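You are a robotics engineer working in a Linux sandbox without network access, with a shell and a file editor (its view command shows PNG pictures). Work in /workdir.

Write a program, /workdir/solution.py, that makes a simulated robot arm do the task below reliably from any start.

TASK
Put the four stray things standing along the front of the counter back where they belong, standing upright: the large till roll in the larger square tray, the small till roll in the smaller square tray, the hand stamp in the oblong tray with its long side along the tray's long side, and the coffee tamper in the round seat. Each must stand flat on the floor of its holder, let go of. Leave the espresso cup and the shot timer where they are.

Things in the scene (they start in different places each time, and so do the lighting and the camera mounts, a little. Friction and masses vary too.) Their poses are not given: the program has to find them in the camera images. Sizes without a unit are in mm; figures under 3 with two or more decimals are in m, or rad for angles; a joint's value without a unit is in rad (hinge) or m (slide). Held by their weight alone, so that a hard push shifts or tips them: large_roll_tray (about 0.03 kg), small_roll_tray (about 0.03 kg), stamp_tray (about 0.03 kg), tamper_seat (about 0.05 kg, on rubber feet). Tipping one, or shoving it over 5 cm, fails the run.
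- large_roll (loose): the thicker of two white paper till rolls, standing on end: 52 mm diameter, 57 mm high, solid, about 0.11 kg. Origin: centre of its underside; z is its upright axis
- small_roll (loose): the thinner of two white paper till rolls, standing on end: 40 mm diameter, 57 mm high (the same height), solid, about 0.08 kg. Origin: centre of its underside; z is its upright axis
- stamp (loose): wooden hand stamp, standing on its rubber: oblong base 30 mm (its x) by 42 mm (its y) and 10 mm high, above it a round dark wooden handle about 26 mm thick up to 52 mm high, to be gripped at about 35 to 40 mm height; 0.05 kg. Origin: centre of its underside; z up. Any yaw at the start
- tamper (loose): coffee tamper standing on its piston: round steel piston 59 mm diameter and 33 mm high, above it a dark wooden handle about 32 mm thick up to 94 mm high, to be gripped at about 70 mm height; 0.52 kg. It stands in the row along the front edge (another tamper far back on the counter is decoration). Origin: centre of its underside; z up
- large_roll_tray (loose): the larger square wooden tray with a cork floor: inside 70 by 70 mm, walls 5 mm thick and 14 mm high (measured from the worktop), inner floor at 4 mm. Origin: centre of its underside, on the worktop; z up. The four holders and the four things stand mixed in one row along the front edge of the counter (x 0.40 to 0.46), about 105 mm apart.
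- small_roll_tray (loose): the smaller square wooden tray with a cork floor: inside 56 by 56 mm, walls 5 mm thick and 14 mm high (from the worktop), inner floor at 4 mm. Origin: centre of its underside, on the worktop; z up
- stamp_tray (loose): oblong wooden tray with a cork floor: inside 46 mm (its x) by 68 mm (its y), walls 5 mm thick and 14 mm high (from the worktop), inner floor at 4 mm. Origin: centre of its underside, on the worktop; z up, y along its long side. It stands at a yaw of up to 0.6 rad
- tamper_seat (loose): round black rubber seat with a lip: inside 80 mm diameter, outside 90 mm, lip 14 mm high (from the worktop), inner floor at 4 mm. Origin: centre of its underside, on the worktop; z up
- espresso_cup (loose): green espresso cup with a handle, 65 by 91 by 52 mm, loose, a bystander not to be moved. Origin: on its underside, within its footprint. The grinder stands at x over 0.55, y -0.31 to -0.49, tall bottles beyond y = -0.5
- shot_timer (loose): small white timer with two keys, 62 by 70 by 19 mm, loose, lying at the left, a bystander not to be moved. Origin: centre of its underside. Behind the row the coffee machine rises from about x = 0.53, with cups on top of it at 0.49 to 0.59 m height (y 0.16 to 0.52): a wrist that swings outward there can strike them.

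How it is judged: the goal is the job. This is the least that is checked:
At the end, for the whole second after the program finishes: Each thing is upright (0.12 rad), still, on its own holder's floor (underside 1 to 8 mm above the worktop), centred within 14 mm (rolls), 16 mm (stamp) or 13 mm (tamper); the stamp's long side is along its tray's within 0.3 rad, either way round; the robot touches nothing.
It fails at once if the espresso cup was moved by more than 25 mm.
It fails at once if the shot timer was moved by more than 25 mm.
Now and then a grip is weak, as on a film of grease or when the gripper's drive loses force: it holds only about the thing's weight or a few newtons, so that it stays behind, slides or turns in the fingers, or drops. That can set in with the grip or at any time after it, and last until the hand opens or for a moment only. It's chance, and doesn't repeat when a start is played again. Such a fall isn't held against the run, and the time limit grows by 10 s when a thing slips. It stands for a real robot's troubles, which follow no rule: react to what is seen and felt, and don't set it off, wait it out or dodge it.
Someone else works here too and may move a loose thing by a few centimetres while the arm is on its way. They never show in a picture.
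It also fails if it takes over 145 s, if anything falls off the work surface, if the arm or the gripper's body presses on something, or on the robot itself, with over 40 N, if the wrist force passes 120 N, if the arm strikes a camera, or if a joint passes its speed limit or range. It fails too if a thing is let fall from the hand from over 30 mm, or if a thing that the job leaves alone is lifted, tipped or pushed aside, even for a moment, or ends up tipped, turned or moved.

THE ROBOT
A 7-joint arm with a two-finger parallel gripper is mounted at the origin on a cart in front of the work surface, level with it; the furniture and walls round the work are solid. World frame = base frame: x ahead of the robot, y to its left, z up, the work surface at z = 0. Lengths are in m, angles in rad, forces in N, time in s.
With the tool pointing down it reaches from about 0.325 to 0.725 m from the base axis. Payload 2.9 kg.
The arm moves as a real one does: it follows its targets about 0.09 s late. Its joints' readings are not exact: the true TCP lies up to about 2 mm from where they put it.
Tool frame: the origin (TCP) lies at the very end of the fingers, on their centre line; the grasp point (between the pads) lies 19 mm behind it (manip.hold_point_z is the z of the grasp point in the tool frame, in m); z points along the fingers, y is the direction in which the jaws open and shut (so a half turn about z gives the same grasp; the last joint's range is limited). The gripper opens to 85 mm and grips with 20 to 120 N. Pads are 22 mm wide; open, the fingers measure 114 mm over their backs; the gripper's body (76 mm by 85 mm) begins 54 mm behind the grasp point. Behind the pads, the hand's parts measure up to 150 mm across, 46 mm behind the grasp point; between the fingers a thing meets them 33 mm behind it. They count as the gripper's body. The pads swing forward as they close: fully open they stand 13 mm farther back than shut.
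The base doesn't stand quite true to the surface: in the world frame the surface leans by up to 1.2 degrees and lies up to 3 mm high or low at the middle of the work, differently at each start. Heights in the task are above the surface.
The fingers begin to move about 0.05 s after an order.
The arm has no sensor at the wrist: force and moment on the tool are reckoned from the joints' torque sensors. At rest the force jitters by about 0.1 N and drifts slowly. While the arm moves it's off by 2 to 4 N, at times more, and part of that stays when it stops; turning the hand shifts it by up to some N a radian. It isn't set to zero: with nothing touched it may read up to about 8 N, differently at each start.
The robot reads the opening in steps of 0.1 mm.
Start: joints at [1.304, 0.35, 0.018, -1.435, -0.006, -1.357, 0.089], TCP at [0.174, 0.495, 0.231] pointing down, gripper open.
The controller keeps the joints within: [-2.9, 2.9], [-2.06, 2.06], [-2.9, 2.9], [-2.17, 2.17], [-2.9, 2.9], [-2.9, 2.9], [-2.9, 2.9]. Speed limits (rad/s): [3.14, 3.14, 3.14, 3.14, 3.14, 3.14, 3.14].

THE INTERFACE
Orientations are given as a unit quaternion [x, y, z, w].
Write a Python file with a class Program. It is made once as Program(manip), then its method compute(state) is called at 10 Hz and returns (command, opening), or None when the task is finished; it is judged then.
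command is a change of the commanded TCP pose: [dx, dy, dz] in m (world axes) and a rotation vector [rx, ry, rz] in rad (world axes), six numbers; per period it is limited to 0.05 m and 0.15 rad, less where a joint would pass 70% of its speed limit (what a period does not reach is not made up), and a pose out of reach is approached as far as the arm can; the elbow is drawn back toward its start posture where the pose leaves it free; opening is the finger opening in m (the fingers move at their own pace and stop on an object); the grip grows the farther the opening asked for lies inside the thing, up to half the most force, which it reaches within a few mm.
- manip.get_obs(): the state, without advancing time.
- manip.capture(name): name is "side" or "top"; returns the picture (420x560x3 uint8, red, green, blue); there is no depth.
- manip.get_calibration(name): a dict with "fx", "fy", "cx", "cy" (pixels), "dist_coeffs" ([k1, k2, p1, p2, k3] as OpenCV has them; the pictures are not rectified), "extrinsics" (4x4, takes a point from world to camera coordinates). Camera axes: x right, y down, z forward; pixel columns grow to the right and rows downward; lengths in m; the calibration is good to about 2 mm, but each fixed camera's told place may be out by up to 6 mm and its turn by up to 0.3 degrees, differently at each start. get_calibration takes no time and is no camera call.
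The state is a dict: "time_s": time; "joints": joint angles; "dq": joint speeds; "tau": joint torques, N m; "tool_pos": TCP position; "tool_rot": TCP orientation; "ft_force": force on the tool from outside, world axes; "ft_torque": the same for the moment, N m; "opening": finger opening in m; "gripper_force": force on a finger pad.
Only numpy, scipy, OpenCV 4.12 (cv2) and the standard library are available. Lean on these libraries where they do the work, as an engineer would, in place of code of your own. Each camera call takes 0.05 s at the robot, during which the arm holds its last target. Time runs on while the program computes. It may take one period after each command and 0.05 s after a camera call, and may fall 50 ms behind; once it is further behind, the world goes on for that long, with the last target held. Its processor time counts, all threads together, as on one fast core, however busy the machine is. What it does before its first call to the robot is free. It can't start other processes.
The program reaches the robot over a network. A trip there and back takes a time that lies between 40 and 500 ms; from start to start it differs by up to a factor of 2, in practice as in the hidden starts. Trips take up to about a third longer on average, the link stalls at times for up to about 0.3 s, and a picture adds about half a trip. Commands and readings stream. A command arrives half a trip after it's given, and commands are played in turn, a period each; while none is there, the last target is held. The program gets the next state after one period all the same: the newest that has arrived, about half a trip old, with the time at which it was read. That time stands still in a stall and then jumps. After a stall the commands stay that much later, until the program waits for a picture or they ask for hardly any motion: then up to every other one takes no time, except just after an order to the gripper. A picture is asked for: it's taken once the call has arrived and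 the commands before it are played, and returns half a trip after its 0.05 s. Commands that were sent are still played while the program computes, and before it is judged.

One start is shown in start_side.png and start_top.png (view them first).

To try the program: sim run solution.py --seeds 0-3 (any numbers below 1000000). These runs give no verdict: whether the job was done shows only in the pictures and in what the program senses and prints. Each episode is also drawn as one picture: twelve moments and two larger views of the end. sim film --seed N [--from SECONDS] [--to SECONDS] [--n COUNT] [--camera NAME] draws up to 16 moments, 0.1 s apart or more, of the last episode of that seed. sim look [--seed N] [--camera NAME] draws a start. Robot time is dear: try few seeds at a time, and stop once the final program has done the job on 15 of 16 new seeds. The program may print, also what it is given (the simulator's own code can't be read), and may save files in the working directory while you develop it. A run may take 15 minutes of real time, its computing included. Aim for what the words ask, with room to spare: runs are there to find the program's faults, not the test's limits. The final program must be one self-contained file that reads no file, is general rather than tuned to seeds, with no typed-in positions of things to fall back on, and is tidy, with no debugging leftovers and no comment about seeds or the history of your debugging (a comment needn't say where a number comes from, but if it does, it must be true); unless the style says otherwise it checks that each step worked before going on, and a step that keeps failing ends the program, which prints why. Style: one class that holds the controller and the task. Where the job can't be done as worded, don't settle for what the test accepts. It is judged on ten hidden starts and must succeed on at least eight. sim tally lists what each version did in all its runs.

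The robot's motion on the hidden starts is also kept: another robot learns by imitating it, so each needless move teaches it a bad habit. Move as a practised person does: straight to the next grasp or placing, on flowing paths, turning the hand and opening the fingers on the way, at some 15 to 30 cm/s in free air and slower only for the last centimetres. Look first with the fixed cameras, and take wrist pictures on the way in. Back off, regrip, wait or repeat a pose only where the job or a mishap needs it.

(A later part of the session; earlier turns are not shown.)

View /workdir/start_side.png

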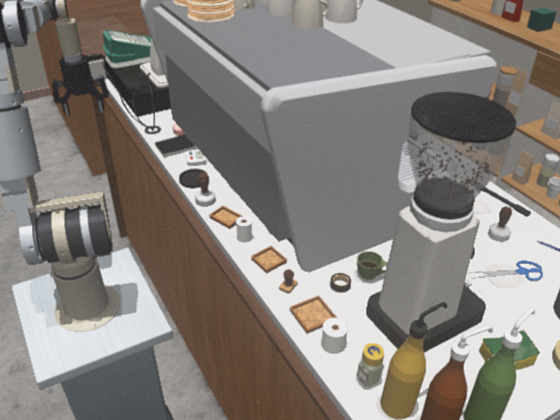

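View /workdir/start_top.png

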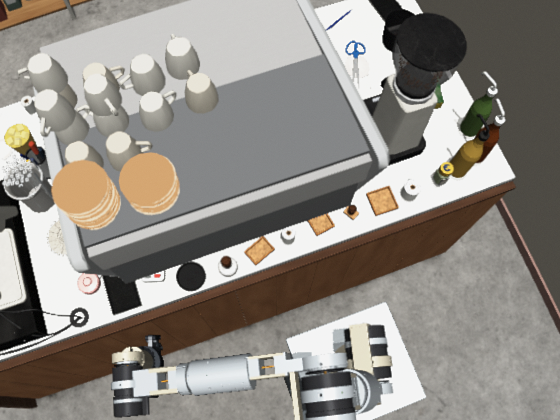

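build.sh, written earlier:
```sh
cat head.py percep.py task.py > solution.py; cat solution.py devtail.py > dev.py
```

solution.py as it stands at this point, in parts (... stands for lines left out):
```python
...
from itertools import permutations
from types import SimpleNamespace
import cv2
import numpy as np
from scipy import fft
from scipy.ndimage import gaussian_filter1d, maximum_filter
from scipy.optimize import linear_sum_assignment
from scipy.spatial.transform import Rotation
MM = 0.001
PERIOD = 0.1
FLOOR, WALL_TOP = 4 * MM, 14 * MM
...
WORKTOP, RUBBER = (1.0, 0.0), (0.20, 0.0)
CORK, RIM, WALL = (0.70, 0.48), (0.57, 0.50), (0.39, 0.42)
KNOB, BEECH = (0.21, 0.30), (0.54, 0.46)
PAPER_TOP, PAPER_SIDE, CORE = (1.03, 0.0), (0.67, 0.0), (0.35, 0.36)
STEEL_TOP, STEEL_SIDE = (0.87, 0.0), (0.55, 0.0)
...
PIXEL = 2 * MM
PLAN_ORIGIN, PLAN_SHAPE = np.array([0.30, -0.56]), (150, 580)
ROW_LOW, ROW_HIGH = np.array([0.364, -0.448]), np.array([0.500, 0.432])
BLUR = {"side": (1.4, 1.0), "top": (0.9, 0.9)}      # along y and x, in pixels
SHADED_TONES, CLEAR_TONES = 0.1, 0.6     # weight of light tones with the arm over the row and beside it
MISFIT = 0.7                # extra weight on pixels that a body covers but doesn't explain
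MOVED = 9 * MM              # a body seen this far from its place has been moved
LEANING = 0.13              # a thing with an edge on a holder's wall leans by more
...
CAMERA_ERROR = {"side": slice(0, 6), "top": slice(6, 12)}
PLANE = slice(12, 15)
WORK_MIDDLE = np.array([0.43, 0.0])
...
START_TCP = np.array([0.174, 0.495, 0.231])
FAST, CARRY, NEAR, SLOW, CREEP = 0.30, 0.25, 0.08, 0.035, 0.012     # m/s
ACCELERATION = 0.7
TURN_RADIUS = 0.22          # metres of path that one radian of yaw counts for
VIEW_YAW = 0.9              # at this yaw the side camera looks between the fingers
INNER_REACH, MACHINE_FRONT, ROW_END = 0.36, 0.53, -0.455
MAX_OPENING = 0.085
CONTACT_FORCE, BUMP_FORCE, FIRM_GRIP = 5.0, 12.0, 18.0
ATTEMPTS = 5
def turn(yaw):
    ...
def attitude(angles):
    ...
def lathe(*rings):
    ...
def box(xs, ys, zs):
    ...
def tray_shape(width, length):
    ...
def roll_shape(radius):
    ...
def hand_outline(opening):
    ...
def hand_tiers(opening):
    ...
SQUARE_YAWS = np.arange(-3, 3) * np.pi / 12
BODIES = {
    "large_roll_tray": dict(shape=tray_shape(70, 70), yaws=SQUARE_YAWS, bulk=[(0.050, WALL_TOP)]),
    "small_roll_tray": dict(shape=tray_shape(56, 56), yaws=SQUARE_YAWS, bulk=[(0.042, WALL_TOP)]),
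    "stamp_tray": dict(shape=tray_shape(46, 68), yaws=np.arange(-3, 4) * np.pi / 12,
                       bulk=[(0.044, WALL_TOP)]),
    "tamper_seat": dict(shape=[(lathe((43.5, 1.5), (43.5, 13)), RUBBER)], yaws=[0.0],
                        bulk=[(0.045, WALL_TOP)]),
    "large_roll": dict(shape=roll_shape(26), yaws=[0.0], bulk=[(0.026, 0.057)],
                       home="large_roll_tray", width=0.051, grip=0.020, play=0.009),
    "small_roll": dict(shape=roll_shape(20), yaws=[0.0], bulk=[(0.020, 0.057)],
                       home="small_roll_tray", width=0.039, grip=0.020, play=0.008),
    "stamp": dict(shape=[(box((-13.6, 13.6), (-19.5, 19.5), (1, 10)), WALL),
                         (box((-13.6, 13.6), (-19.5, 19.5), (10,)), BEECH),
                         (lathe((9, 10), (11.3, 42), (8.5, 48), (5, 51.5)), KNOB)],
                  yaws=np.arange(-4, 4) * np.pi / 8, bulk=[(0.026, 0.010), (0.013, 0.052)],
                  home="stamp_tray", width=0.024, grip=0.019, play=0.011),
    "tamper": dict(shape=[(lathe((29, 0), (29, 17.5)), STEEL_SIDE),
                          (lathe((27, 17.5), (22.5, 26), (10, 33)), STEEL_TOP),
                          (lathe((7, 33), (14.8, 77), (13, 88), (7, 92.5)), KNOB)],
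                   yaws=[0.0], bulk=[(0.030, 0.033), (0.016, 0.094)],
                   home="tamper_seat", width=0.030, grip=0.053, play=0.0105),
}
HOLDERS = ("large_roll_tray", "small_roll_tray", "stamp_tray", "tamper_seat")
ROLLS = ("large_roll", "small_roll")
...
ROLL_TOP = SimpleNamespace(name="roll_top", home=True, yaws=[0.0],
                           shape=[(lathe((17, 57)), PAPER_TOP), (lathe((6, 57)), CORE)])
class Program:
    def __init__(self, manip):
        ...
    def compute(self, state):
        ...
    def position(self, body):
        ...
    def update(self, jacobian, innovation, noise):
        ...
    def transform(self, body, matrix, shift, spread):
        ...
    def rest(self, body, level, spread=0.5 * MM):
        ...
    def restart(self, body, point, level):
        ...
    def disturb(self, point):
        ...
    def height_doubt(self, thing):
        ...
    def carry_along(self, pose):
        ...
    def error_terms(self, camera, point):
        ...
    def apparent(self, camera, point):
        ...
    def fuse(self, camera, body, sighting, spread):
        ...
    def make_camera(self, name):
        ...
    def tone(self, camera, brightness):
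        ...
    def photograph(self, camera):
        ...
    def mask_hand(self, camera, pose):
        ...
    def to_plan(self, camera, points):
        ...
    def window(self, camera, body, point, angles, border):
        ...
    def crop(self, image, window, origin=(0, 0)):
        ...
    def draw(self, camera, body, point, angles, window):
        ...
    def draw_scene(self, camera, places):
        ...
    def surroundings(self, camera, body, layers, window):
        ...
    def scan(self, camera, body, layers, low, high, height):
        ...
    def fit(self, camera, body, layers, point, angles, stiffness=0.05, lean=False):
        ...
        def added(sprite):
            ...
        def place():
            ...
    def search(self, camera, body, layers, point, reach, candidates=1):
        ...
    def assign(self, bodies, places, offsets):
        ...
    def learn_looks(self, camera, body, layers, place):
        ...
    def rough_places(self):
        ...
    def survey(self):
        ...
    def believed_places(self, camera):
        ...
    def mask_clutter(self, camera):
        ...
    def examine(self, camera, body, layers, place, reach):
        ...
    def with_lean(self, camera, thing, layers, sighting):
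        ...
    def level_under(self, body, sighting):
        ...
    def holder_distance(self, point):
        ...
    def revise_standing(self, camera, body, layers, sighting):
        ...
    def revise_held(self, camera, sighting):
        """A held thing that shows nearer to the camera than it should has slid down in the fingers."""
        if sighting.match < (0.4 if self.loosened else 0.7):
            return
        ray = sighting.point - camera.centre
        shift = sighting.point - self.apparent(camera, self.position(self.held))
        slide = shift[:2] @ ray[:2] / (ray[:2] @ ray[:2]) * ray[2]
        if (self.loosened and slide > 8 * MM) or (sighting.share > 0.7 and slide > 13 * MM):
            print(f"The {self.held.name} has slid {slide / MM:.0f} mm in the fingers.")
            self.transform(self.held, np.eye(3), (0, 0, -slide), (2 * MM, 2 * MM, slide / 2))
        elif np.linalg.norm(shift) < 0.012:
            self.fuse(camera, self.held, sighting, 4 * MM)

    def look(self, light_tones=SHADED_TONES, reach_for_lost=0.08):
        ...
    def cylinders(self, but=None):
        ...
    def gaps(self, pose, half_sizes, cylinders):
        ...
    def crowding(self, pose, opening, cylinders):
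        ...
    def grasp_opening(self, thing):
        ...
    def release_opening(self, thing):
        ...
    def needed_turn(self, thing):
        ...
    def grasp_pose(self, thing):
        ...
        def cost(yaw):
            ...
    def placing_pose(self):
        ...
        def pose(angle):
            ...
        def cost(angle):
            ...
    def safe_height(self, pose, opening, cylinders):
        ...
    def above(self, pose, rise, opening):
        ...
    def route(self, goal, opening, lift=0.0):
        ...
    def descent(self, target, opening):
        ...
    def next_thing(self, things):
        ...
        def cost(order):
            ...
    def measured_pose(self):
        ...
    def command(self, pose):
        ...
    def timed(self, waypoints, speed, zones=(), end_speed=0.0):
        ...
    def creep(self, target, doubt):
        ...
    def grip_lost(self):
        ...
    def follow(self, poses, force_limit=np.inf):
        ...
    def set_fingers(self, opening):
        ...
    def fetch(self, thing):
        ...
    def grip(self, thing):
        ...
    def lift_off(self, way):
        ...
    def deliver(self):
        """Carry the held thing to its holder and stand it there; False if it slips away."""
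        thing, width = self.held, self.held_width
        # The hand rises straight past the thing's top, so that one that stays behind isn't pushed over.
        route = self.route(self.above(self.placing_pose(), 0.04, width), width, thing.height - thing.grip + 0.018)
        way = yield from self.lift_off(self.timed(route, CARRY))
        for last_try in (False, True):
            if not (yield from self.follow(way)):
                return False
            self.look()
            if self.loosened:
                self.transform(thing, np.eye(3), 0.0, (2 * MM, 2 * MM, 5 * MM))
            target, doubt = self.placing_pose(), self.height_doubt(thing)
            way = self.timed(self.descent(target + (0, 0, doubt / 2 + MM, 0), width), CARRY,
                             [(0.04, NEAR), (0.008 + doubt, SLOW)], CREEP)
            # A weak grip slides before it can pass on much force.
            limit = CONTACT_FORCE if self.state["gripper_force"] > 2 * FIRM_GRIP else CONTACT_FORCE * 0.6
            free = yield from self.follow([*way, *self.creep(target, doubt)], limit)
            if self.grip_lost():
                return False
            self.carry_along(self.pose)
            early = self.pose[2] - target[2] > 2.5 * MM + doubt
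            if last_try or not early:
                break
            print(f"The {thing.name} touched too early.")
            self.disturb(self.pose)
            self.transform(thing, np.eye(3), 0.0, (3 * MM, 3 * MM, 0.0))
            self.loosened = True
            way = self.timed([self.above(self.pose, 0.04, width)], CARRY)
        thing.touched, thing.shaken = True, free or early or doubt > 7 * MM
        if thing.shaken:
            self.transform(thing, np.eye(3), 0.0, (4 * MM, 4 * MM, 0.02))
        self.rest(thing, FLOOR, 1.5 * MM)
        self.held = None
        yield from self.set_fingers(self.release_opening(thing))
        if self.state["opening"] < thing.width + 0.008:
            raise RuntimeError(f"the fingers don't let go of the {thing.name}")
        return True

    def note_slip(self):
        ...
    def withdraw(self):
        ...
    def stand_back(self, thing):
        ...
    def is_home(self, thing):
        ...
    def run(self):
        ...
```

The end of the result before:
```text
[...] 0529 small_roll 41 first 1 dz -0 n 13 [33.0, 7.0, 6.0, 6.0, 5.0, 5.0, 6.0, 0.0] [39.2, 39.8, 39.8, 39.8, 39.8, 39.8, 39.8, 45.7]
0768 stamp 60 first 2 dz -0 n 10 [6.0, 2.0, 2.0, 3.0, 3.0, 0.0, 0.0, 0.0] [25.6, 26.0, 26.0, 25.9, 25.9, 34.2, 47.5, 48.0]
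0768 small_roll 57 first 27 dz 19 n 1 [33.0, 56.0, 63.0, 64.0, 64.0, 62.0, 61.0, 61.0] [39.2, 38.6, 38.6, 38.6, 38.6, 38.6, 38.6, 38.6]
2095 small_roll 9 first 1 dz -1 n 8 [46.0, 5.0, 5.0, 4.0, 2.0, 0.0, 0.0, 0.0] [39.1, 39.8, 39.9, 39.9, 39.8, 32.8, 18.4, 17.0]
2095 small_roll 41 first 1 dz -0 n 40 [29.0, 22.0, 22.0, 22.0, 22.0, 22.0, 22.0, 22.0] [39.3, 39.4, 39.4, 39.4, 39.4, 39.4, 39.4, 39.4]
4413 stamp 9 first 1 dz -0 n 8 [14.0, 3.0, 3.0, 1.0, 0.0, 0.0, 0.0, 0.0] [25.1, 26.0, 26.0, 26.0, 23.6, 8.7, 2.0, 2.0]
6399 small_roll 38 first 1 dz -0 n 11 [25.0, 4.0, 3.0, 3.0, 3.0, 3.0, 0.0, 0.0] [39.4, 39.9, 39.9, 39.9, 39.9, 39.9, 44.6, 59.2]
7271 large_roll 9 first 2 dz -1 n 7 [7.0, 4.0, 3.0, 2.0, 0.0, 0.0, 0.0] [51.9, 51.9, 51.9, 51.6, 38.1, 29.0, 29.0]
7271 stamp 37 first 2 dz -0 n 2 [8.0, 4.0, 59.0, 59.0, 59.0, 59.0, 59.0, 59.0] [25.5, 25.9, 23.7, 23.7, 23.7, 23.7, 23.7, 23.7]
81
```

```bash
cd /workdir && export OMP_NUM_THREADS=1; sh build.sh; cat rimtail.py; cat dev.py rimtail.py > rim.py; sim run rim.py --seeds 21-22 2>&1
```

```text
_D = Program
class Program(_D):
    def placing_pose(s):
        p = super().placing_pose(); t = s.held
        if t.tries == 1:
            key = int(abs(s.rec['cal']['side']['extrinsics'][0][3]) * 1e7); a = (key % 7) + 2.1 * list(BODIES).index(t.name)
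            p = p + np.r_[np.cos(a), np.sin(a), 0, 0] * (0.017 + 0.01 * ((key + list(BODIES).index(t.name)) % 3))
        return p
seed 21: ran (16.96 s, 0.78 s of it while the program computed)
  peaks (forces smoothed over 0.04 s; joint_speed as a share of its limit): {'wrist_N': 46.18, 'joint_speed': 0.2}
  printed:
    The tamper touched too early.
     dev t=10.7 tamper [-4.3 15.7  4.7]  [-0.13, 0.14, 0.0]
    The grasp of the tamper is 11 mm wide.
     dev t=14.4 tamper [-0. -0.  0.] lost [-0.13, 0.14, 0.0]
     dev t=15.5 tamper [0. 0. 0.] lost [-0.13, 0.14, 0.0]
    Stopped: the tamper is not to be seen standing in the row.
     dev rec 6075 touch ['~3', '~10', 10.7] {'large_roll': [10.1, -324.0], 'small_roll': [10.4, -744.5], 'stamp': [-40.2, 527.7], 'tamper': [-24.1, 47.0]} yaw -0.14
seed 22: ran (12.35 s, 0.79 s of it while the program computed)
  peaks (forces smoothed over 0.04 s; joint_speed as a share of its limit): {'wrist_N': 43.34, 'joint_speed': 0.2}
  printed:
    The small_roll touched too early.
     dev t=10.0 small_roll [0. 0. 0.] lost [0.0, 0.0, -0.01]
     dev t=10.9 small_roll [0. 0. 0.] lost [0.0, 0.0, -0.01]
    Stopped: the small_roll is not to be seen standing in the row.
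     dev rec 3763 touch ['~3', '~10', 10.0] {'large_roll': [-9.7, 312.3], 'small_roll': [-36.2, 7.7], 'stamp': [0.7, -315.2], 'tamper': [18.5, -324.4]} yaw -0.61
seed 21 drawn, picture: /workdir/pics/film_75_21.png
seed 22 drawn, picture: /workdir/pics/film_75_22.png
2 run
```

View /workdir/pics/film_75_21.png

```bash
cd /workdir && export OMP_NUM_THREADS=1; python3 replay.py 3763 n | grep -E 'look|small|lean'; cp a.png b.png;  python3 replay.py 6075 n | grep -E 'look|tamper|lean'; python3 -c "
import cv2,numpy as np;cv2.imwrite('a.png',np.vstack([cv2.imread('a.png'),cv2.imread('b.png')]))"; python3 replay.py 6075 l 8 15 | cut -c1-140
```

View /workdir/a.png

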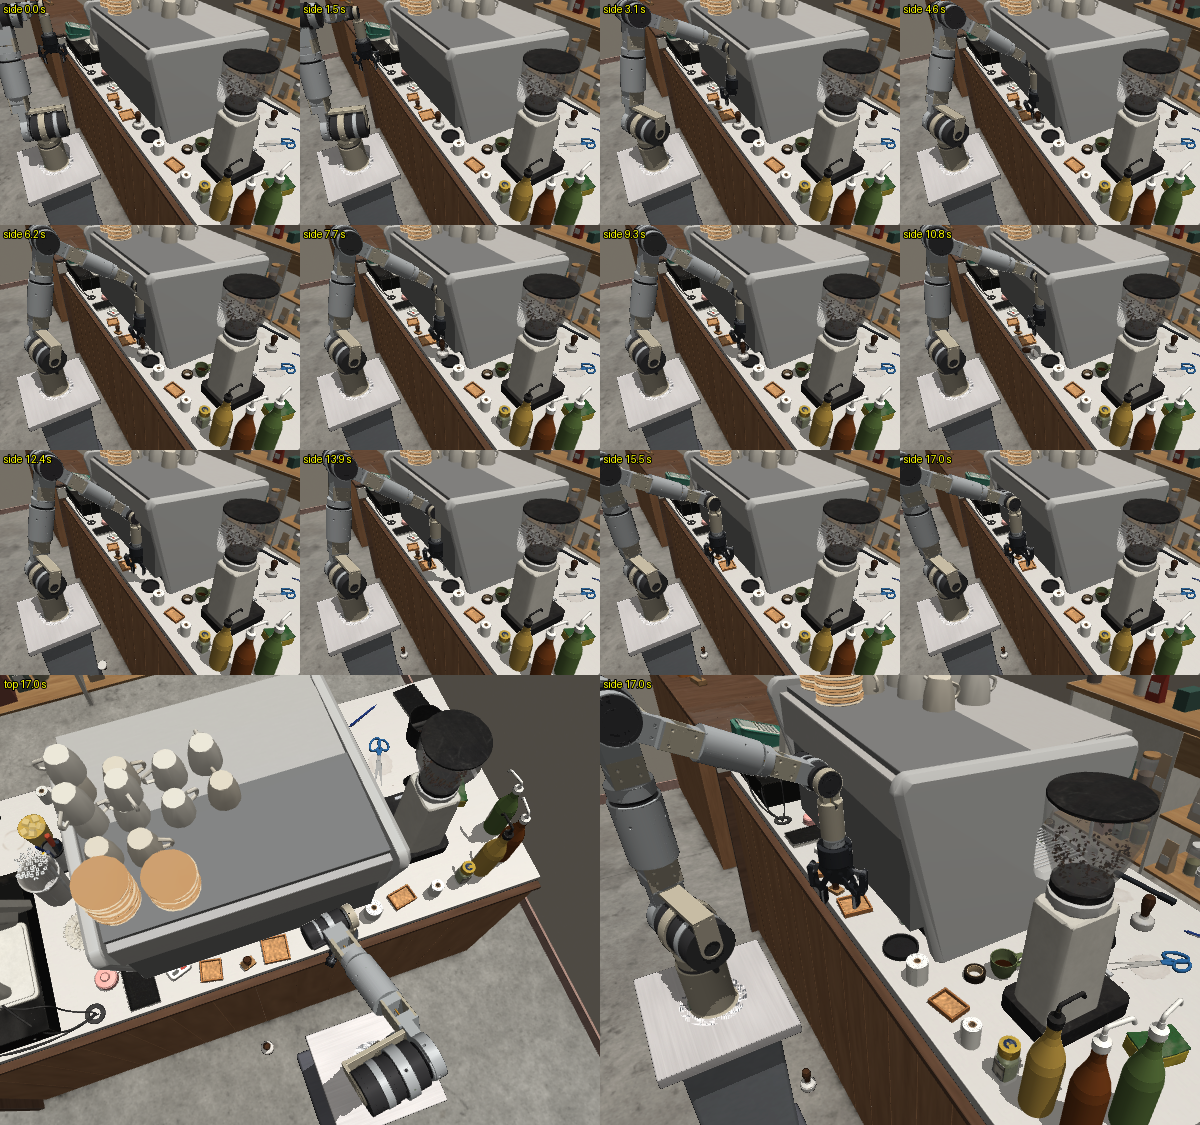

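```text
look 2.4 [ 412.6  248.3   87.  1200. ]
    small_roll_tray [-0.  -0.5] m 0.98 sh 0.73 g 279/279 ang [0.0, 0.0, 0.15] 
         small_roll [-0.4 -0.2] m 0.90 sh 1.00 g 34/34 ang [0.0, 0.0, 0.0] 
look 5.3 [ 384.8  363.2   64.  1191.2]
    small_roll_tray [0.2 0.2] m 0.79 sh 1.00 g 307/307 ang [0.0, 0.0, 0.17] 
         small_roll [-0.1  1.3] m 0.87 sh 0.85 g 4/3 ang [0.0, 0.0, -0.0] HELD
look 7.2 [ 385.1  363.    74.2 1186.3]
    small_roll_tray [0.9 0.4] m 0.79 sh 1.00 g 308/306 ang [0.0, 0.0, 0.16] touched
         small_roll [-2.7 -3.7] m 0.78 sh 0.86 g 3/2 ang [0.0, 0.0, -0.01] HELD
look 9.8 [ 385.6  362.   105.9 1178.8]
    small_roll_tray [1.  0.3] m 0.82 sh 0.78 g 252/251 ang [0.0, 0.0, 0.15] 
         small_roll [-14.3   3.6] m -1.32 sh 0.98 g -30/-102 ang [0.0, 0.0, -0.01] touched
   lean small_roll [0.17, 0.22, -0.01] m -0.41 -> -0.18
look 10.7 [ 330.   362.   130.  1178.8]
    small_roll_tray [0.9 0.1] m 0.96 sh 0.78 g 295/294 ang [0.0, 0.0, 0.16] 
         small_roll [-14.7   4.9] m -1.38 sh 0.98 g -29/-122 ang [0.0, 0.0, -0.01] touched
   lean small_roll [0.19, 0.22, -0.01] m -0.56 -> -0.37
look 3.1 [439.   53.1 122.9 900. ]
        tamper_seat [ 0.3 -0.9] m 0.90 sh 0.93 g 66/66 ang [0.0, 0.0, 0.0] 
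             tamper [-0.3 -0.5] m 0.79 sh 1.00 g 58/58 ang [0.0, 0.0, 0.0] 
look 5.9 [432.4 -20.7  96.8 889.9]
        tamper_seat [0.2 0.4] m 0.96 sh 0.90 g 68/68 ang [0.0, 0.0, 0.0] 
             tamper [-2.4  3.8] m 0.87 sh 0.48 g 36/30 ang [0.0, 0.0, -0.01] HELD
look 7.7 [433.8 -22.1 107.3 781.7]
        tamper_seat [-0.4  0.5] m 0.97 sh 0.94 g 71/71 ang [0.0, 0.0, 0.0] touched
             tamper [-2.2 -1.4] m 0.89 sh 0.45 g 35/34 ang [0.0, 0.0, -0.12] HELD
look 10.2 [432.8 -22.2 142.7 773. ]
        tamper_seat [0.4 2.4] m 0.96 sh 0.62 g 46/45 ang [0.0, 0.0, 0.0] 
             tamper [-10.8  27.8] m 0.63 sh 1.00 g 49/-102 ang [0.0, 0.0, 0.0] touched
        tamper_seat [0.6 1.2] m 0.75 sh 0.89 g 52/52 ang [0.0, 0.0, 0.0] 
             tamper [ 0.1 -0.1] m 0.63 sh 1.00 g 49/49 ang [0.0, 0.0, 0.0] touched
   lean tamper [-0.13, 0.14, 0.0] m 0.63 -> 0.84
look 14.1 [419.3   3.3 147.4 773. ]
        tamper_seat [-0.   0.1] m 0.89 sh 0.83 g 58/58 ang [0.0, 0.0, 0.0] touched
             tamper [-0.6  7.1] m -1.68 sh 1.00 g -129/-133 ang [-0.13, 0.14, 0.0] touched
   lean tamper [0.14, -0.01, 0.0] m -1.64 -> -1.63
look 15.3 [330.    3.3 147.4 773. ]
        tamper_seat [-0.1  0.1] m 0.88 sh 0.83 g 58/58 ang [0.0, 0.0, 0.0] 
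             tamper [0.1 9.1] m -1.68 sh 1.00 g -128/-135 ang [-0.13, 0.14, 0.0] touched
   lean tamper [0.19, 0.03, 0.0] m -1.64 -> -1.63
8.06 cmd [434.2 -21.5  96.9 776.1] 8 meas [433.2 -21.6 106.9] op 30.0 gf 59.8 [-1.2  0.7 -6.7] tamper
8.15 cmd [434.3 -21.4  89.4 774. ] 8 meas [433.3 -21.6 107. ] op 30.0 gf 59.8 [-1.4  0.6 -6.5] tamper
8.26 cmd [434.3 -21.3  82.4 773.3] 8 meas [434.6 -21.3 106.8] op 30.0 gf 59.8 [-2.1  0.8 -6.3] tamper
8.36 cmd [434.3 -21.3  78.7 773.2] 8 meas [439.2 -21.1 102.7] op 30.0 gf 59.8 [ 0.2 -0.3 -3.9] tamper
8.45 cmd [434.3 -21.3  75.4 773.1] 8 meas [436.8 -21.3  94.6] op 30.0 gf 59.8 [-1.1 -0.1 -4.5] tamper
8.56 cmd [434.3 -21.3  72.1 773.1] 8 meas [435.2 -21.8  85.7] op 30.0 gf 59.8 [-0.9  0.4 -4.9] tamper
8.65 cmd [434.3 -21.3  68.8 773. ] 8 meas [435.  -21.8  81. ] op 30.0 gf 59.8 [-1.1 -0.1 -4.7] tamper
8.76 cmd [434.3 -21.3  65.5 773. ] 8 meas [434.7 -21.4  76.7] op 30.0 gf 59.8 [-1.1  0.1 -4.5] tamper
8.86 cmd [434.3 -21.3  63.1 773. ] 8 meas [434.6 -21.2  73.2] op 30.0 gf 59.8 [-0.8  0.1 -4.5] tamper
8.96 cmd [434.3 -21.3  62.1 773. ] 8 meas [434.5 -21.1  69.7] op 30.0 gf 59.8 [-1.1  0.8 -4.6] tamper
9.06 cmd [434.3 -21.3  67.5 773. ] 8 meas [434.6 -21.   67. ] op 30.0 gf 60.7 [-3.   2.5  7.4] tamper
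9.16 cmd [434.3 -21.3  67.5 773. ] 54 meas [435.4 -20.1  66.6] op 30.0 gf 62.0 [-6.4  2.1 23.7] None
9.26 cmd [434.3 -21.3  67.5 773. ] 54 meas [435.8 -19.5  66.6] op 30.0 gf 62.2 [-7.4  1.8 26.5] None
9.34 cmd [434.3 -21.3  67.5 773. ] 54 meas [435.6 -19.5  66.7] op 30.0 gf 61.3 [-4.7  0.6 17. ] None
9.46 cmd [434.3 -21.3  67.5 773. ] 54 meas [435.7 -18.9  66.1] op 45.7 gf 0.0 [-0.2  0.2  1.6] None
9.55 cmd [434.3 -21.3  70.6 773. ] 54 meas [434.9 -19.   66. ] op 53.9 gf 0.0 [-0.6  1.1  1.1] None
9.64 cmd [434.3 -21.3  79.8 773. ] 54 meas [434.8 -19.6  66.2] op 54.1 gf 0.0 [-0.7  0.7  0.6] None
9.74 cmd [434.3 -21.3  95.1 773. ] 54 meas [434.7 -20.3  66.9] op 54.1 gf 0.0 [-0.9  1.7 -0. ] None
9.83 cmd [434.1 -21.4 115.1 773. ] 68 meas [433.8 -20.9  68.8] op 54.1 gf 0.0 [-0.9  1.  -1.3] None
9.83 cmd [433.5 -21.8 130.4 773. ] 68 meas [433.8 -20.9  68.8] op 54.1 gf 0.0 [-0.9  1.  -1.3] None
9.83 cmd [433.  -22.1 139.5 773. ] 68 meas [433.8 -20.9  68.8] op 54.1 gf 0.0 [-0.9  1.  -1.3] None
10.15 cmd [432.8 -22.2 142.7 773. ] 68 meas [432.7 -21.7  94.2] op 54.1 gf 0.0 [-1.4  0.6 -0.5] None
10.25 cmd [431.4 -19.6 142.6 773. ] 68 meas [431.6 -22.  102.1] op 62.2 gf 0.0 [-1.3  0.7 -2. ] None
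10.93 cmd [427.3 -11.8 142.  773. ] 68 meas [432.6 -22.2 142.7] op 68.0 gf 0.0 [-0.7  0.3 -0.5] None
11.02 cmd [422.5  -2.7 138.6 773. ] 68 meas [432.6 -22.1 142.8] op 68.0 gf 0.0 [-1.1  0.4 -0.9] None
11.13 cmd [420.2   1.7 131.1 773. ] 68 meas [433.3 -18.5 144.6] op 68.0 gf 0.0 [-0.6 -0.6  0.5] None
11.23 cmd [419.4   3.2 117.1 773. ] 68 meas [429.2 -10.5 143.3] op 68.0 gf 0.0 [-0.5  0.3  0. ] None
11.32 cmd [419.3   3.3 102.5 773. ] 68 meas [423.8  -2.1 139.4] op 68.0 gf 0.0 [-0.   0.8  0.5] None
11.43 cmd [419.3   3.3  93.6 773. ] 68 meas [421.3   6.2 131.7] op 68.0 gf 0.0 [-0.7  1.7  2.1] None
11.52 cmd [419.3   3.3  86.2 773. ] 68 meas [420.5   5.5 121.3] op 68.0 gf 0.0 [-1.1  1.2  0.8] None
11.63 cmd [419.3   3.3  78.9 773. ] 68 meas [420.1   5.3 106.4] op 68.0 gf 0.0 [-1.7  0.5  0.3] None
11.73 cmd [419.3   3.3  71.5 773. ] 68 meas [420.2   5.6  96.6] op 68.0 gf 0.0 [-0.9  0.3  0.1] None
11.82 cmd [419.3   3.3  64.4 773. ] 68 meas [420.    5.1  88.7] op 68.0 gf 0.0 [-1.7  0.5  1.1] None
11.93 cmd [419.3   3.3  61.4 773. ] 68 meas [419.8   4.5  80. ] op 68.0 gf 0.0 [-1.  -0.2  0.5] None
12.03 cmd [419.3   3.3  61.4 773. ] 8 meas [419.6   4.1  72.8] op 68.0 gf 0.0 [-0.6  1.   0.5] None
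12.12 cmd [419.3   3.3  61.4 773. ] 8 meas [419.1   3.7  66.2] op 68.0 gf 0.0 [-1.7 -0.1  0.2] None
12.22 cmd [419.3   3.3  61.4 773. ] 8 meas [419.4   3.2  63.5] op 68.0 gf 0.0 [-0.9  1.3  0.4] None
12.32 cmd [419.3   3.3  61.4 773. ] 8 meas [419.3   2.8  61.9] op 57.4 gf 0.0 [-1.1  0.9  0.5] None
12.43 cmd [419.3   3.3  61.4 773. ] 8 meas [419.4   2.6  61.8] op 42.4 gf 0.0 [-1.1  1.2  0.3] None
12.53 cmd [419.3   3.3  61.4 773. ] 8 meas [419.4   2.7  61.7] op 27.3 gf 0.0 [-0.9  1.2  0.4] None
12.63 cmd [419.3   3.3  61.4 773. ] 68 meas [419.4   2.7  61.7] op 10.9 gf 0.0 [-0.9  1.2  0.4] None
12.73 cmd [419.3   3.3  61.4 773. ] 68 meas [419.4   2.8  61.7] op 8.1 gf 0.0 [-1.1  1.2  0.5] None
12.83 cmd [419.3   3.3  61.4 773. ] 68 meas [419.3   2.9  61.7] op 8.1 gf 0.0 [-1.1  1.2  0.5] None
12.92 cmd [419.3   3.3  61.4 773. ] 68 meas [419.3   2.9  61.7] op 17.6 gf 0.0 [-1.2  1.2  0.5] None
13.03 cmd [419.3   3.3  61.4 773. ] 68 meas [419.3   3.3  61.6] op 35.1 gf 0.0 [-1.1  1.2  0.5] None
13.12 cmd [419.3   3.3  61.4 773. ] 68 meas [419.3   3.5  61.7] op 48.6 gf 0.0 [-1.   0.9  0.5] None
13.22 cmd [419.3   3.3  61.4 773. ] 68 meas [419.3   3.6  61.6] op 62.2 gf 0.0 [-1.1  0.7  0.3] None
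13.32 cmd [419.3   3.3  64.2 773. ] 68 meas [419.3   3.7  61.6] op 68.0 gf 0.0 [-1.2  0.8  0.2] None
13.43 cmd [419.3   3.3  72.2 773. ] 68 meas [419.3   3.7  61.6] op 68.0 gf 0.0 [-1.1  0.8  0.2] None
13.53 cmd [419.3   3.3  85.6 773. ] 68 meas [419.3   3.8  61.6] op 68.0 gf 0.0 [-1.2  0.7  0.2] None
13.63 cmd [419.3   3.3 104.4 773. ] 68 meas [419.1   3.8  61.7] op 68.0 gf 0.0 [-0.2  0.9  0.4] None
13.72 cmd [419.3   3.3 123.2 773. ] 68 meas [415.7   3.5  64.6] op 68.0 gf 0.0 [-0.3  0.8 -2.3] None
13.83 cmd [419.3   3.3 136.6 773. ] 68 meas [416.    3.5  77.2] op 68.0 gf 0.0 [-1.3 -0.8 -1.5] None
13.93 cmd [419.3   3.3 144.6 773. ] 68 meas [416.6   4.6  93.9] op 68.0 gf 0.0 [-0.6  0.6 -1.7] None
14.03 cmd [419.3   3.3 147.4 773. ] 68 meas [417.    5.1 111. ] op 68.0 gf 0.0 [-0.   0.3 -1.4] None
14.12 cmd [416.4   3.3 147.4 773. ] 68 meas [417.4   5.3 127.1] op 68.0 gf 0.0 [-0.5  0.8  0.1] None
14.59 cmd [408.1   3.3 147.4 773. ] 68 meas [418.8   3.9 147. ] op 68.0 gf 0.0 [-1.1  1.  -1. ] None
14.68 cmd [394.2   3.3 147.4 773. ] 68 meas [418.9   3.8 147.4] op 68.0 gf 0.0 [-1.5  1.1 -1.5] None
14.78 cmd [374.7   3.3 147.4 773. ] 68 meas [419.3   3.8 149.4] op 68.0 gf 0.0 [-0.7  0.4 -0.4] None
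14.89 cmd [355.1   3.4 147.4 773. ] 68 meas [409.9   3.8 149.2] op 68.0 gf 0.0 [-0.2  0.7 -0.2] None
14.98 cmd [341.2   3.4 147.4 773. ] 68 meas [397.2   3.8 149. ] op 68.0 gf 0.0 [ 0.6  0.3 -0.8] None
```

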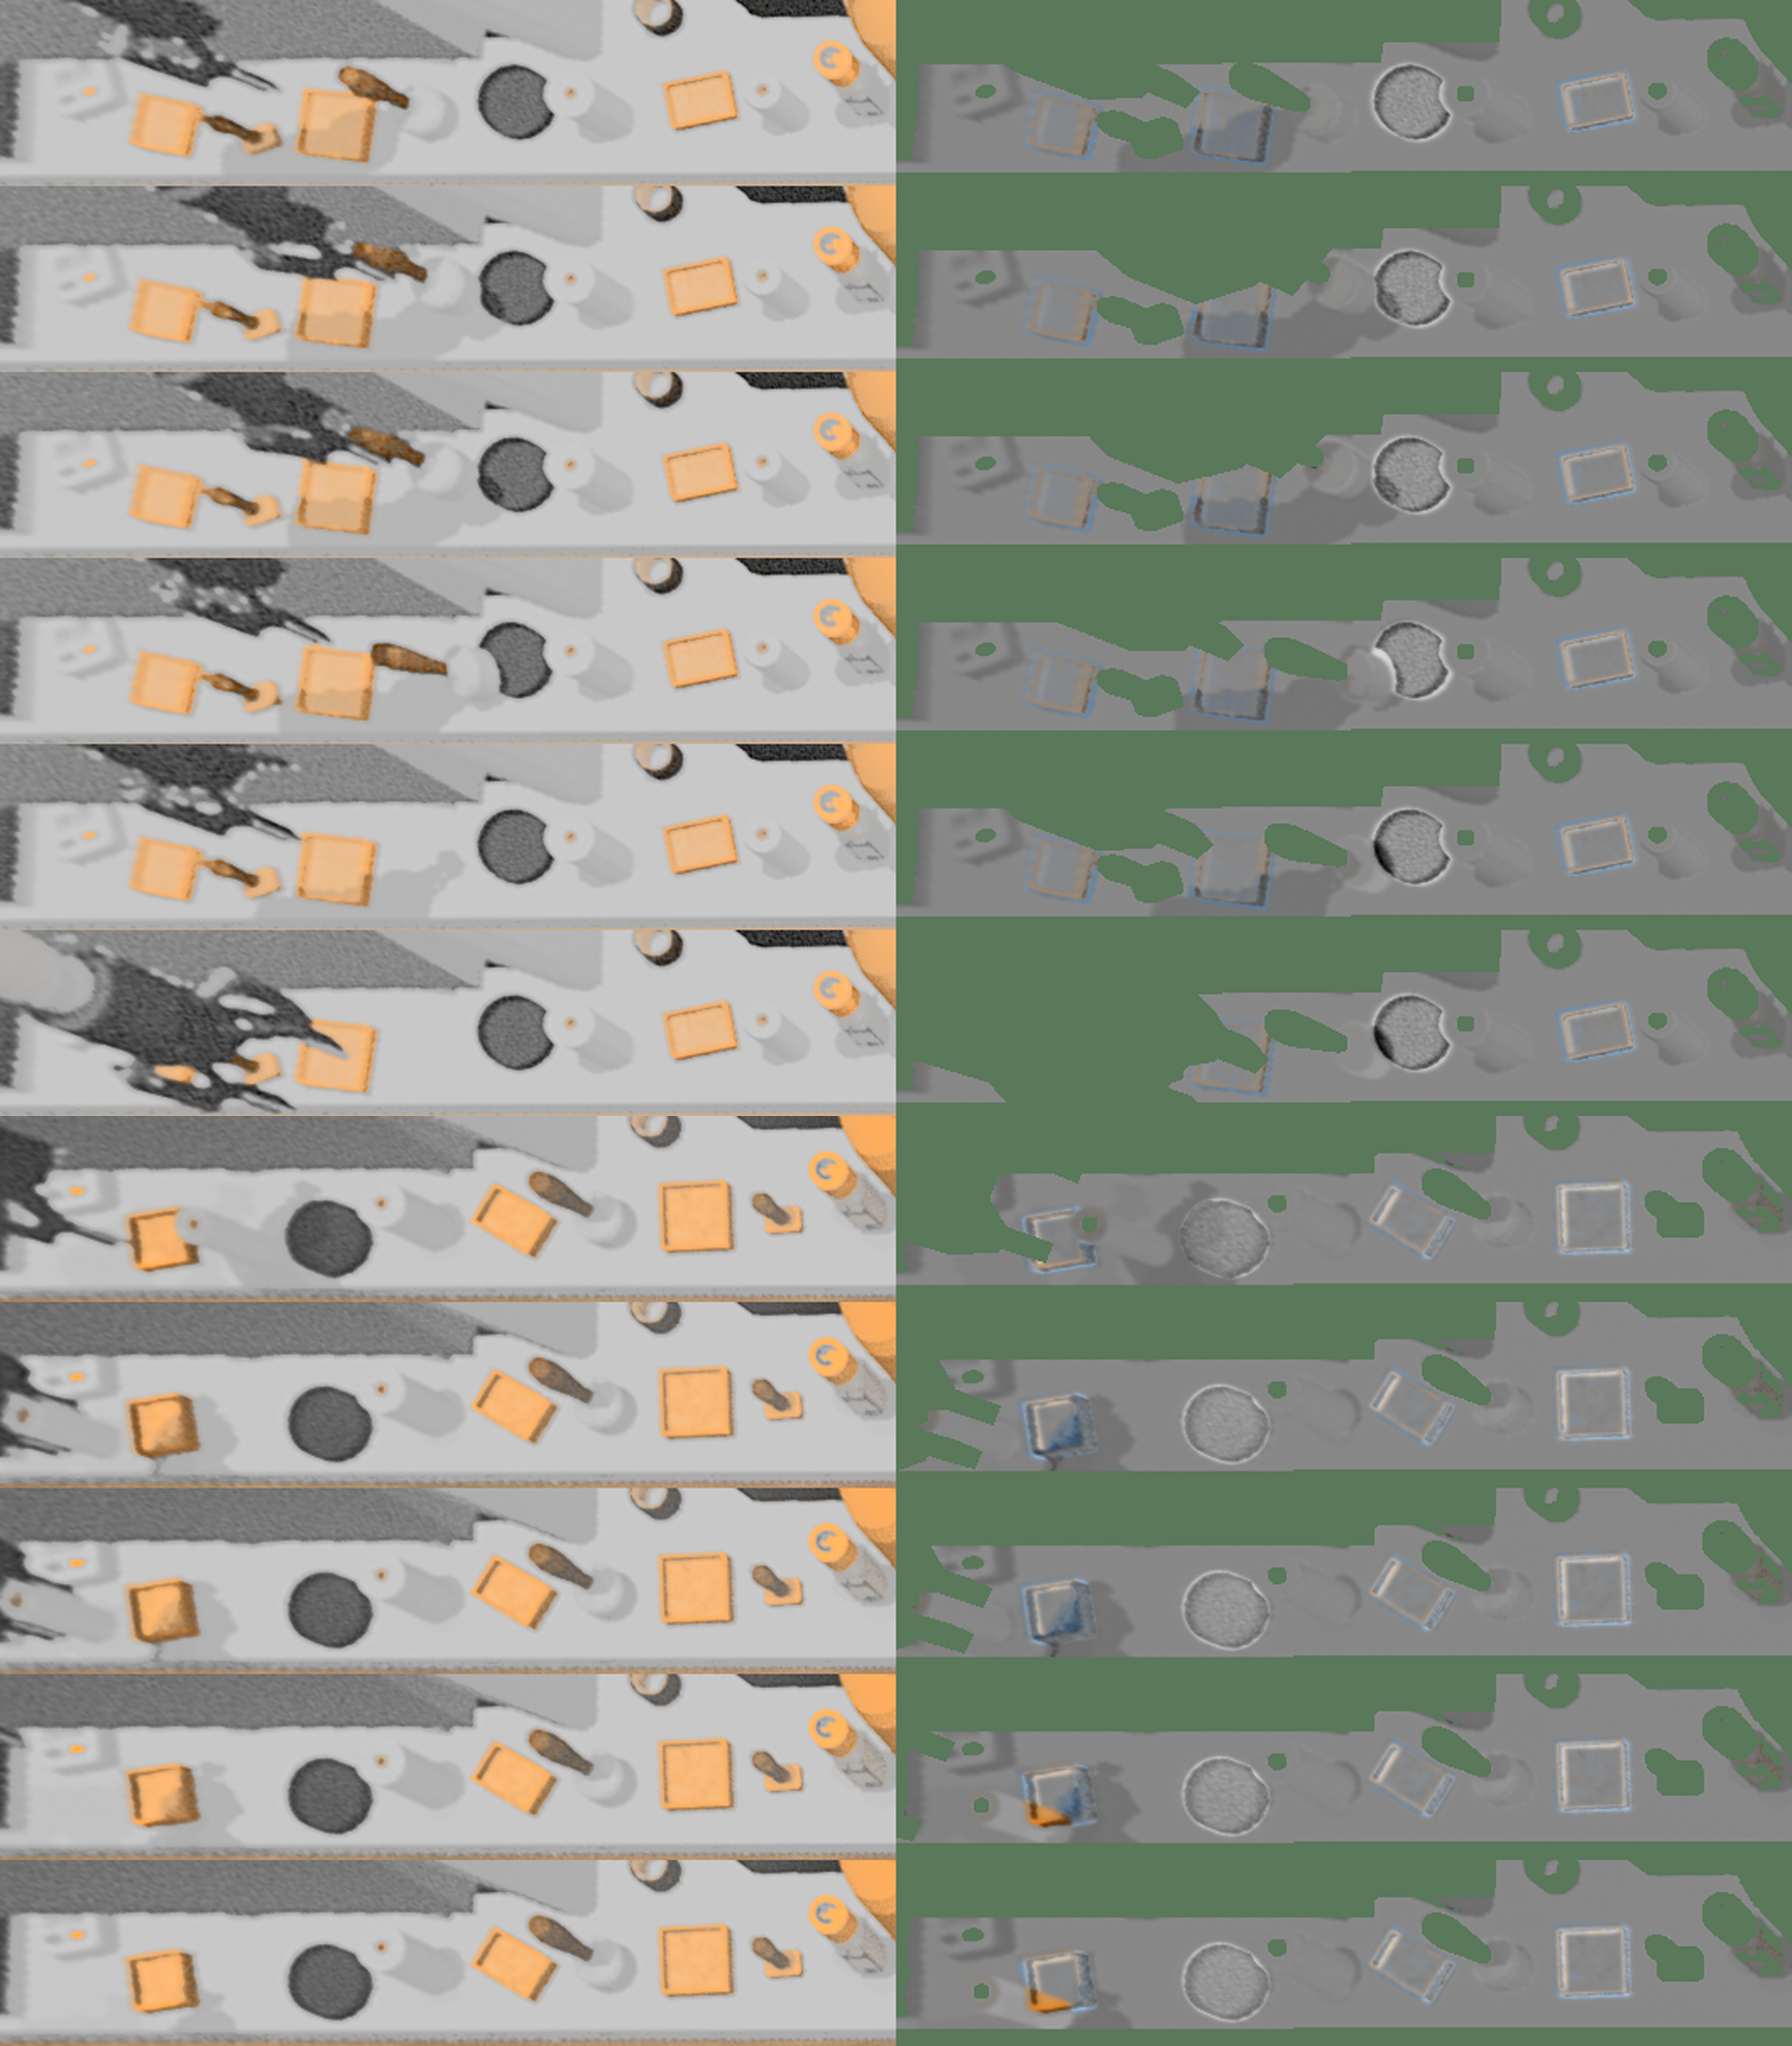

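```bash
cd /workdir && export OMP_NUM_THREADS=1; python3 - <<'E'
s=open('solution.py').read()
def rep(a,b):
    global s
    assert s.count(a)==1,(s.count(a),a)
    s=s.replace(a,b)
rep('''        if (self.loosened and slide > 8 * MM) or (sighting.share > 0.7 and slide > 13 * MM):
            print(f"The {self.held.name} has slid {slide / MM:.0f} mm in the fingers.")
            self.transform(self.held, np.eye(3), (0, 0, -slide), (2 * MM, 2 * MM, slide / 2))
        elif np.linalg.norm(shift) < 0.012:
            self.fuse(camera, self.held, sighting, 4 * MM)
''','''        slid = (self.loosened and slide > 8 * MM) or (sighting.share > 0.7 and slide > 13 * MM)
        if slid:
            print(f"The {self.held.name} has slid {slide / MM:.0f} mm in the fingers.")
            self.transform(self.held, np.eye(3), (0, 0, -slide), (2 * MM, 2 * MM, slide / 2))
        if slid or np.linalg.norm(shift) < (0.025 if self.loosened else 0.012):
            self.fuse(camera, self.held, sighting, 4 * MM)
''')
rep("        for last_try in (False, True):\n","        for _ in range(3):\n")
rep('''            early = self.pose[2] - target[2] > 2.5 * MM + doubt
            if last_try or not early:
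                break
''','''            if self.pose[2] - target[2] < 2.5 * MM + doubt:
                break
''')
rep('''        thing.touched, thing.shaken = True, free or early or doubt > 7 * MM
''','''        else:
            raise RuntimeError(f"the {thing.name} doesn't go down to the floor of its holder")
        thing.touched, thing.shaken = True, free or doubt > 7 * MM
''')
open('solution.py','w').write(s)
E
cat > rimtail.py <<'E'
_D = Program
class Program(_D):
    def placing_pose(s):
        p = super().placing_pose(); t = s.held
        if t.tries == 1:
            key = int(abs(s.rec['cal']['side']['extrinsics'][0][3]) * 1e7); a = (key % 7) + 2.1 * list(BODIES).index(t.name)
            p = p + np.r_[np.cos(a), np.sin(a), 0, 0] * (t.play + 0.006)
        return p
E
sh build.sh; cat dev.py rimtail.py > rim.py; sim run rim.py --seeds 21-22 2>&1
```

```text
seed 21: ran (66.46 s, 2.44 s of it while the program computed)
  peaks (forces smoothed over 0.04 s; joint_speed as a share of its limit): {'wrist_N': 49.06, 'joint_speed': 0.38}
  printed:
    The tamper touched too early.
     dev t=8.0 tamper_seat [-2.7  5.4  0. ]  [0.0, 0.0, 0.0]
     dev t=10.8 tamper [0.8 3.7 4.9]  [0.09, -0.2, -0.12]
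     dev t=21.2 tamper [-6.8 13.7  4.7]  [0.07, -0.17, -0.12]
    The large_roll touched too early.
     dev t=23.0 tamper [-0.2  0.3  0. ]  [0.08, -0.17, -0.12]
     dev t=26.0 large_roll [ 2.1  9.7 -0.1]  [0.0, 0.0, -0.01]
     dev t=26.0 tamper [ 0.1  0.4 -0. ]  [0.08, -0.18, -0.12]
     dev t=30.9 tamper [ 0.8  2.1 -0.1]  [0.08, -0.2, -0.12]
    The stamp touched too early.
     dev t=32.7 tamper [-0.2 -0.2  0.1]  [0.09, -0.2, -0.12]
     dev t=36.1 stamp [-19.7  -7.5   0. ]  [0.0, 0.0, 0.17]
     dev t=36.1 tamper [-0.5 -0.1  0. ]  [0.09, -0.21, -0.12]
     dev t=37.5 tamper [ 0.1 -3.1  0. ]  [0.08, -0.16, -0.12]
     dev t=43.1 stamp [-0.1 -0.5  0.1] lost [0.0, 0.0, 0.17]
     dev t=43.1 tamper [ 0.2 -0.3  0. ]  [0.08, -0.17, -0.12]
    The small_roll touched too early.
     dev t=44.8 stamp [ 0.4  0.5 -0.3] lost [0.0, 0.0, 0.17]
     dev t=44.8 tamper [ 0.4  0.7 -0.1]  [0.08, -0.17, -0.12]
     dev t=48.2 small_roll [ 5.  13.9 -0.1]  [0.0, 0.0, -0.01]
     dev t=48.2 stamp [-0. -0.  0.] lost [0.0, 0.0, 0.17]
     dev t=48.2 tamper [-0.1 -0.1 -0. ]  [0.08, -0.17, -0.12]
     dev t=49.7 stamp [ 0.  0. -0.] lost [0.0, 0.0, 0.17]
     dev t=49.7 tamper [-0.3 -0.3  0. ]  [0.09, -0.16, -0.12]
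     dev t=52.7 large_roll_tray [-6.4 13.2 -0. ]  [0.0, 0.0, -0.16]
     dev t=52.7 stamp [-0. -0.  0.] lost [0.0, 0.0, 0.17]
     dev t=52.7 tamper [ 0.4  0.1 -0. ]  [0.08, -0.17, -0.12]
     dev t=57.2 stamp [ 0.1 -0.8  0.1] lost [0.0, 0.0, 0.17]
     dev t=57.2 tamper [-0.1 -0.3  0.1]  [0.08, -0.19, -0.12]
     dev t=59.9 stamp [0. 0. 0.] lost [0.0, 0.0, 0.17]
     dev t=63.7 stamp [ 0.  0. -0.] lost [0.0, 0.0, 0.17]
     dev t=63.7 tamper [-4.3 13.3  4.8]  [0.04, -0.2, -0.13]
     dev t=65.0 stamp [0. 0. 0.] lost [0.0, 0.0, 0.17]
     dev t=65.0 tamper [0. 0. 0.]  [0.04, -0.2, -0.13]
    Stopped: the stamp is not to be seen standing in the row.
     dev rec 6075 touch ['~3', '~10', 8.2, '~8', 4.7, '~3', '~11', 10.7, '~5', '~11', 9.0, '~5', '~11', 0.6, '~3', -2.1, '~8', 5.3] {'large_roll': [-2.7, -0.1], 'small_roll': [-1.6, 1.5], 'stamp': [-2.6, -6.8], 'tamper': [-4.3, 13.3]} yaw -0.01
seed 22: ran (64.9 s, 2.15 s of it while the program computed)
  peaks (forces smoothed over 0.04 s; joint_speed as a share of its limit): {'wrist_N': 34.66, 'joint_speed': 0.36}
  printed:
    The small_roll touched too early.
     dev t=10.3 small_roll [ 2.2  7.  -0.1]  [0.0, 0.0, -0.01]
     dev t=12.9 small_roll_tray [-10.5  -0.3   0. ]  [0.0, 0.0, 0.19]
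    The tamper touched too early.
    The large_roll touched too early.
     dev t=40.5 large_roll [-6.3 -9.9 -0. ]  [0.0, 0.0, -0.02]
    The stamp touched too early.
     dev t=50.3 stamp [-4.3 -1.6  4.9]  [-0.13, 0.14, -0.57]
     dev t=55.8 stamp [ 7.9 -9.6  5. ]  [-0.21, 0.14, -0.59]
     dev t=56.7 stamp [0.5 0.9 0. ]  [-0.23, 0.13, -0.63]
    The stamp has slid 22 mm in the fingers.
    All four things stand in their holders.
     dev rec 3763 touch ['~3', '~10', 8.2, '~3', 0.3, '~3', '~11', 8.8, '~3', 0.5, '~3', '~11', 11.1, '~4', '~11', 9.3, '~8', 5.4, '~10', -13.8] {'large_roll': [3.8, 1.3], 'small_roll': [-1.9, 1.7], 'stamp': [2.0, -0.1], 'tamper': [2.5, 0.8]} yaw -0.00
seed 21 drawn, picture: /workdir/pics/film_77_21.png
seed 22 drawn, picture: /workdir/pics/film_77_22.png
2 run
```

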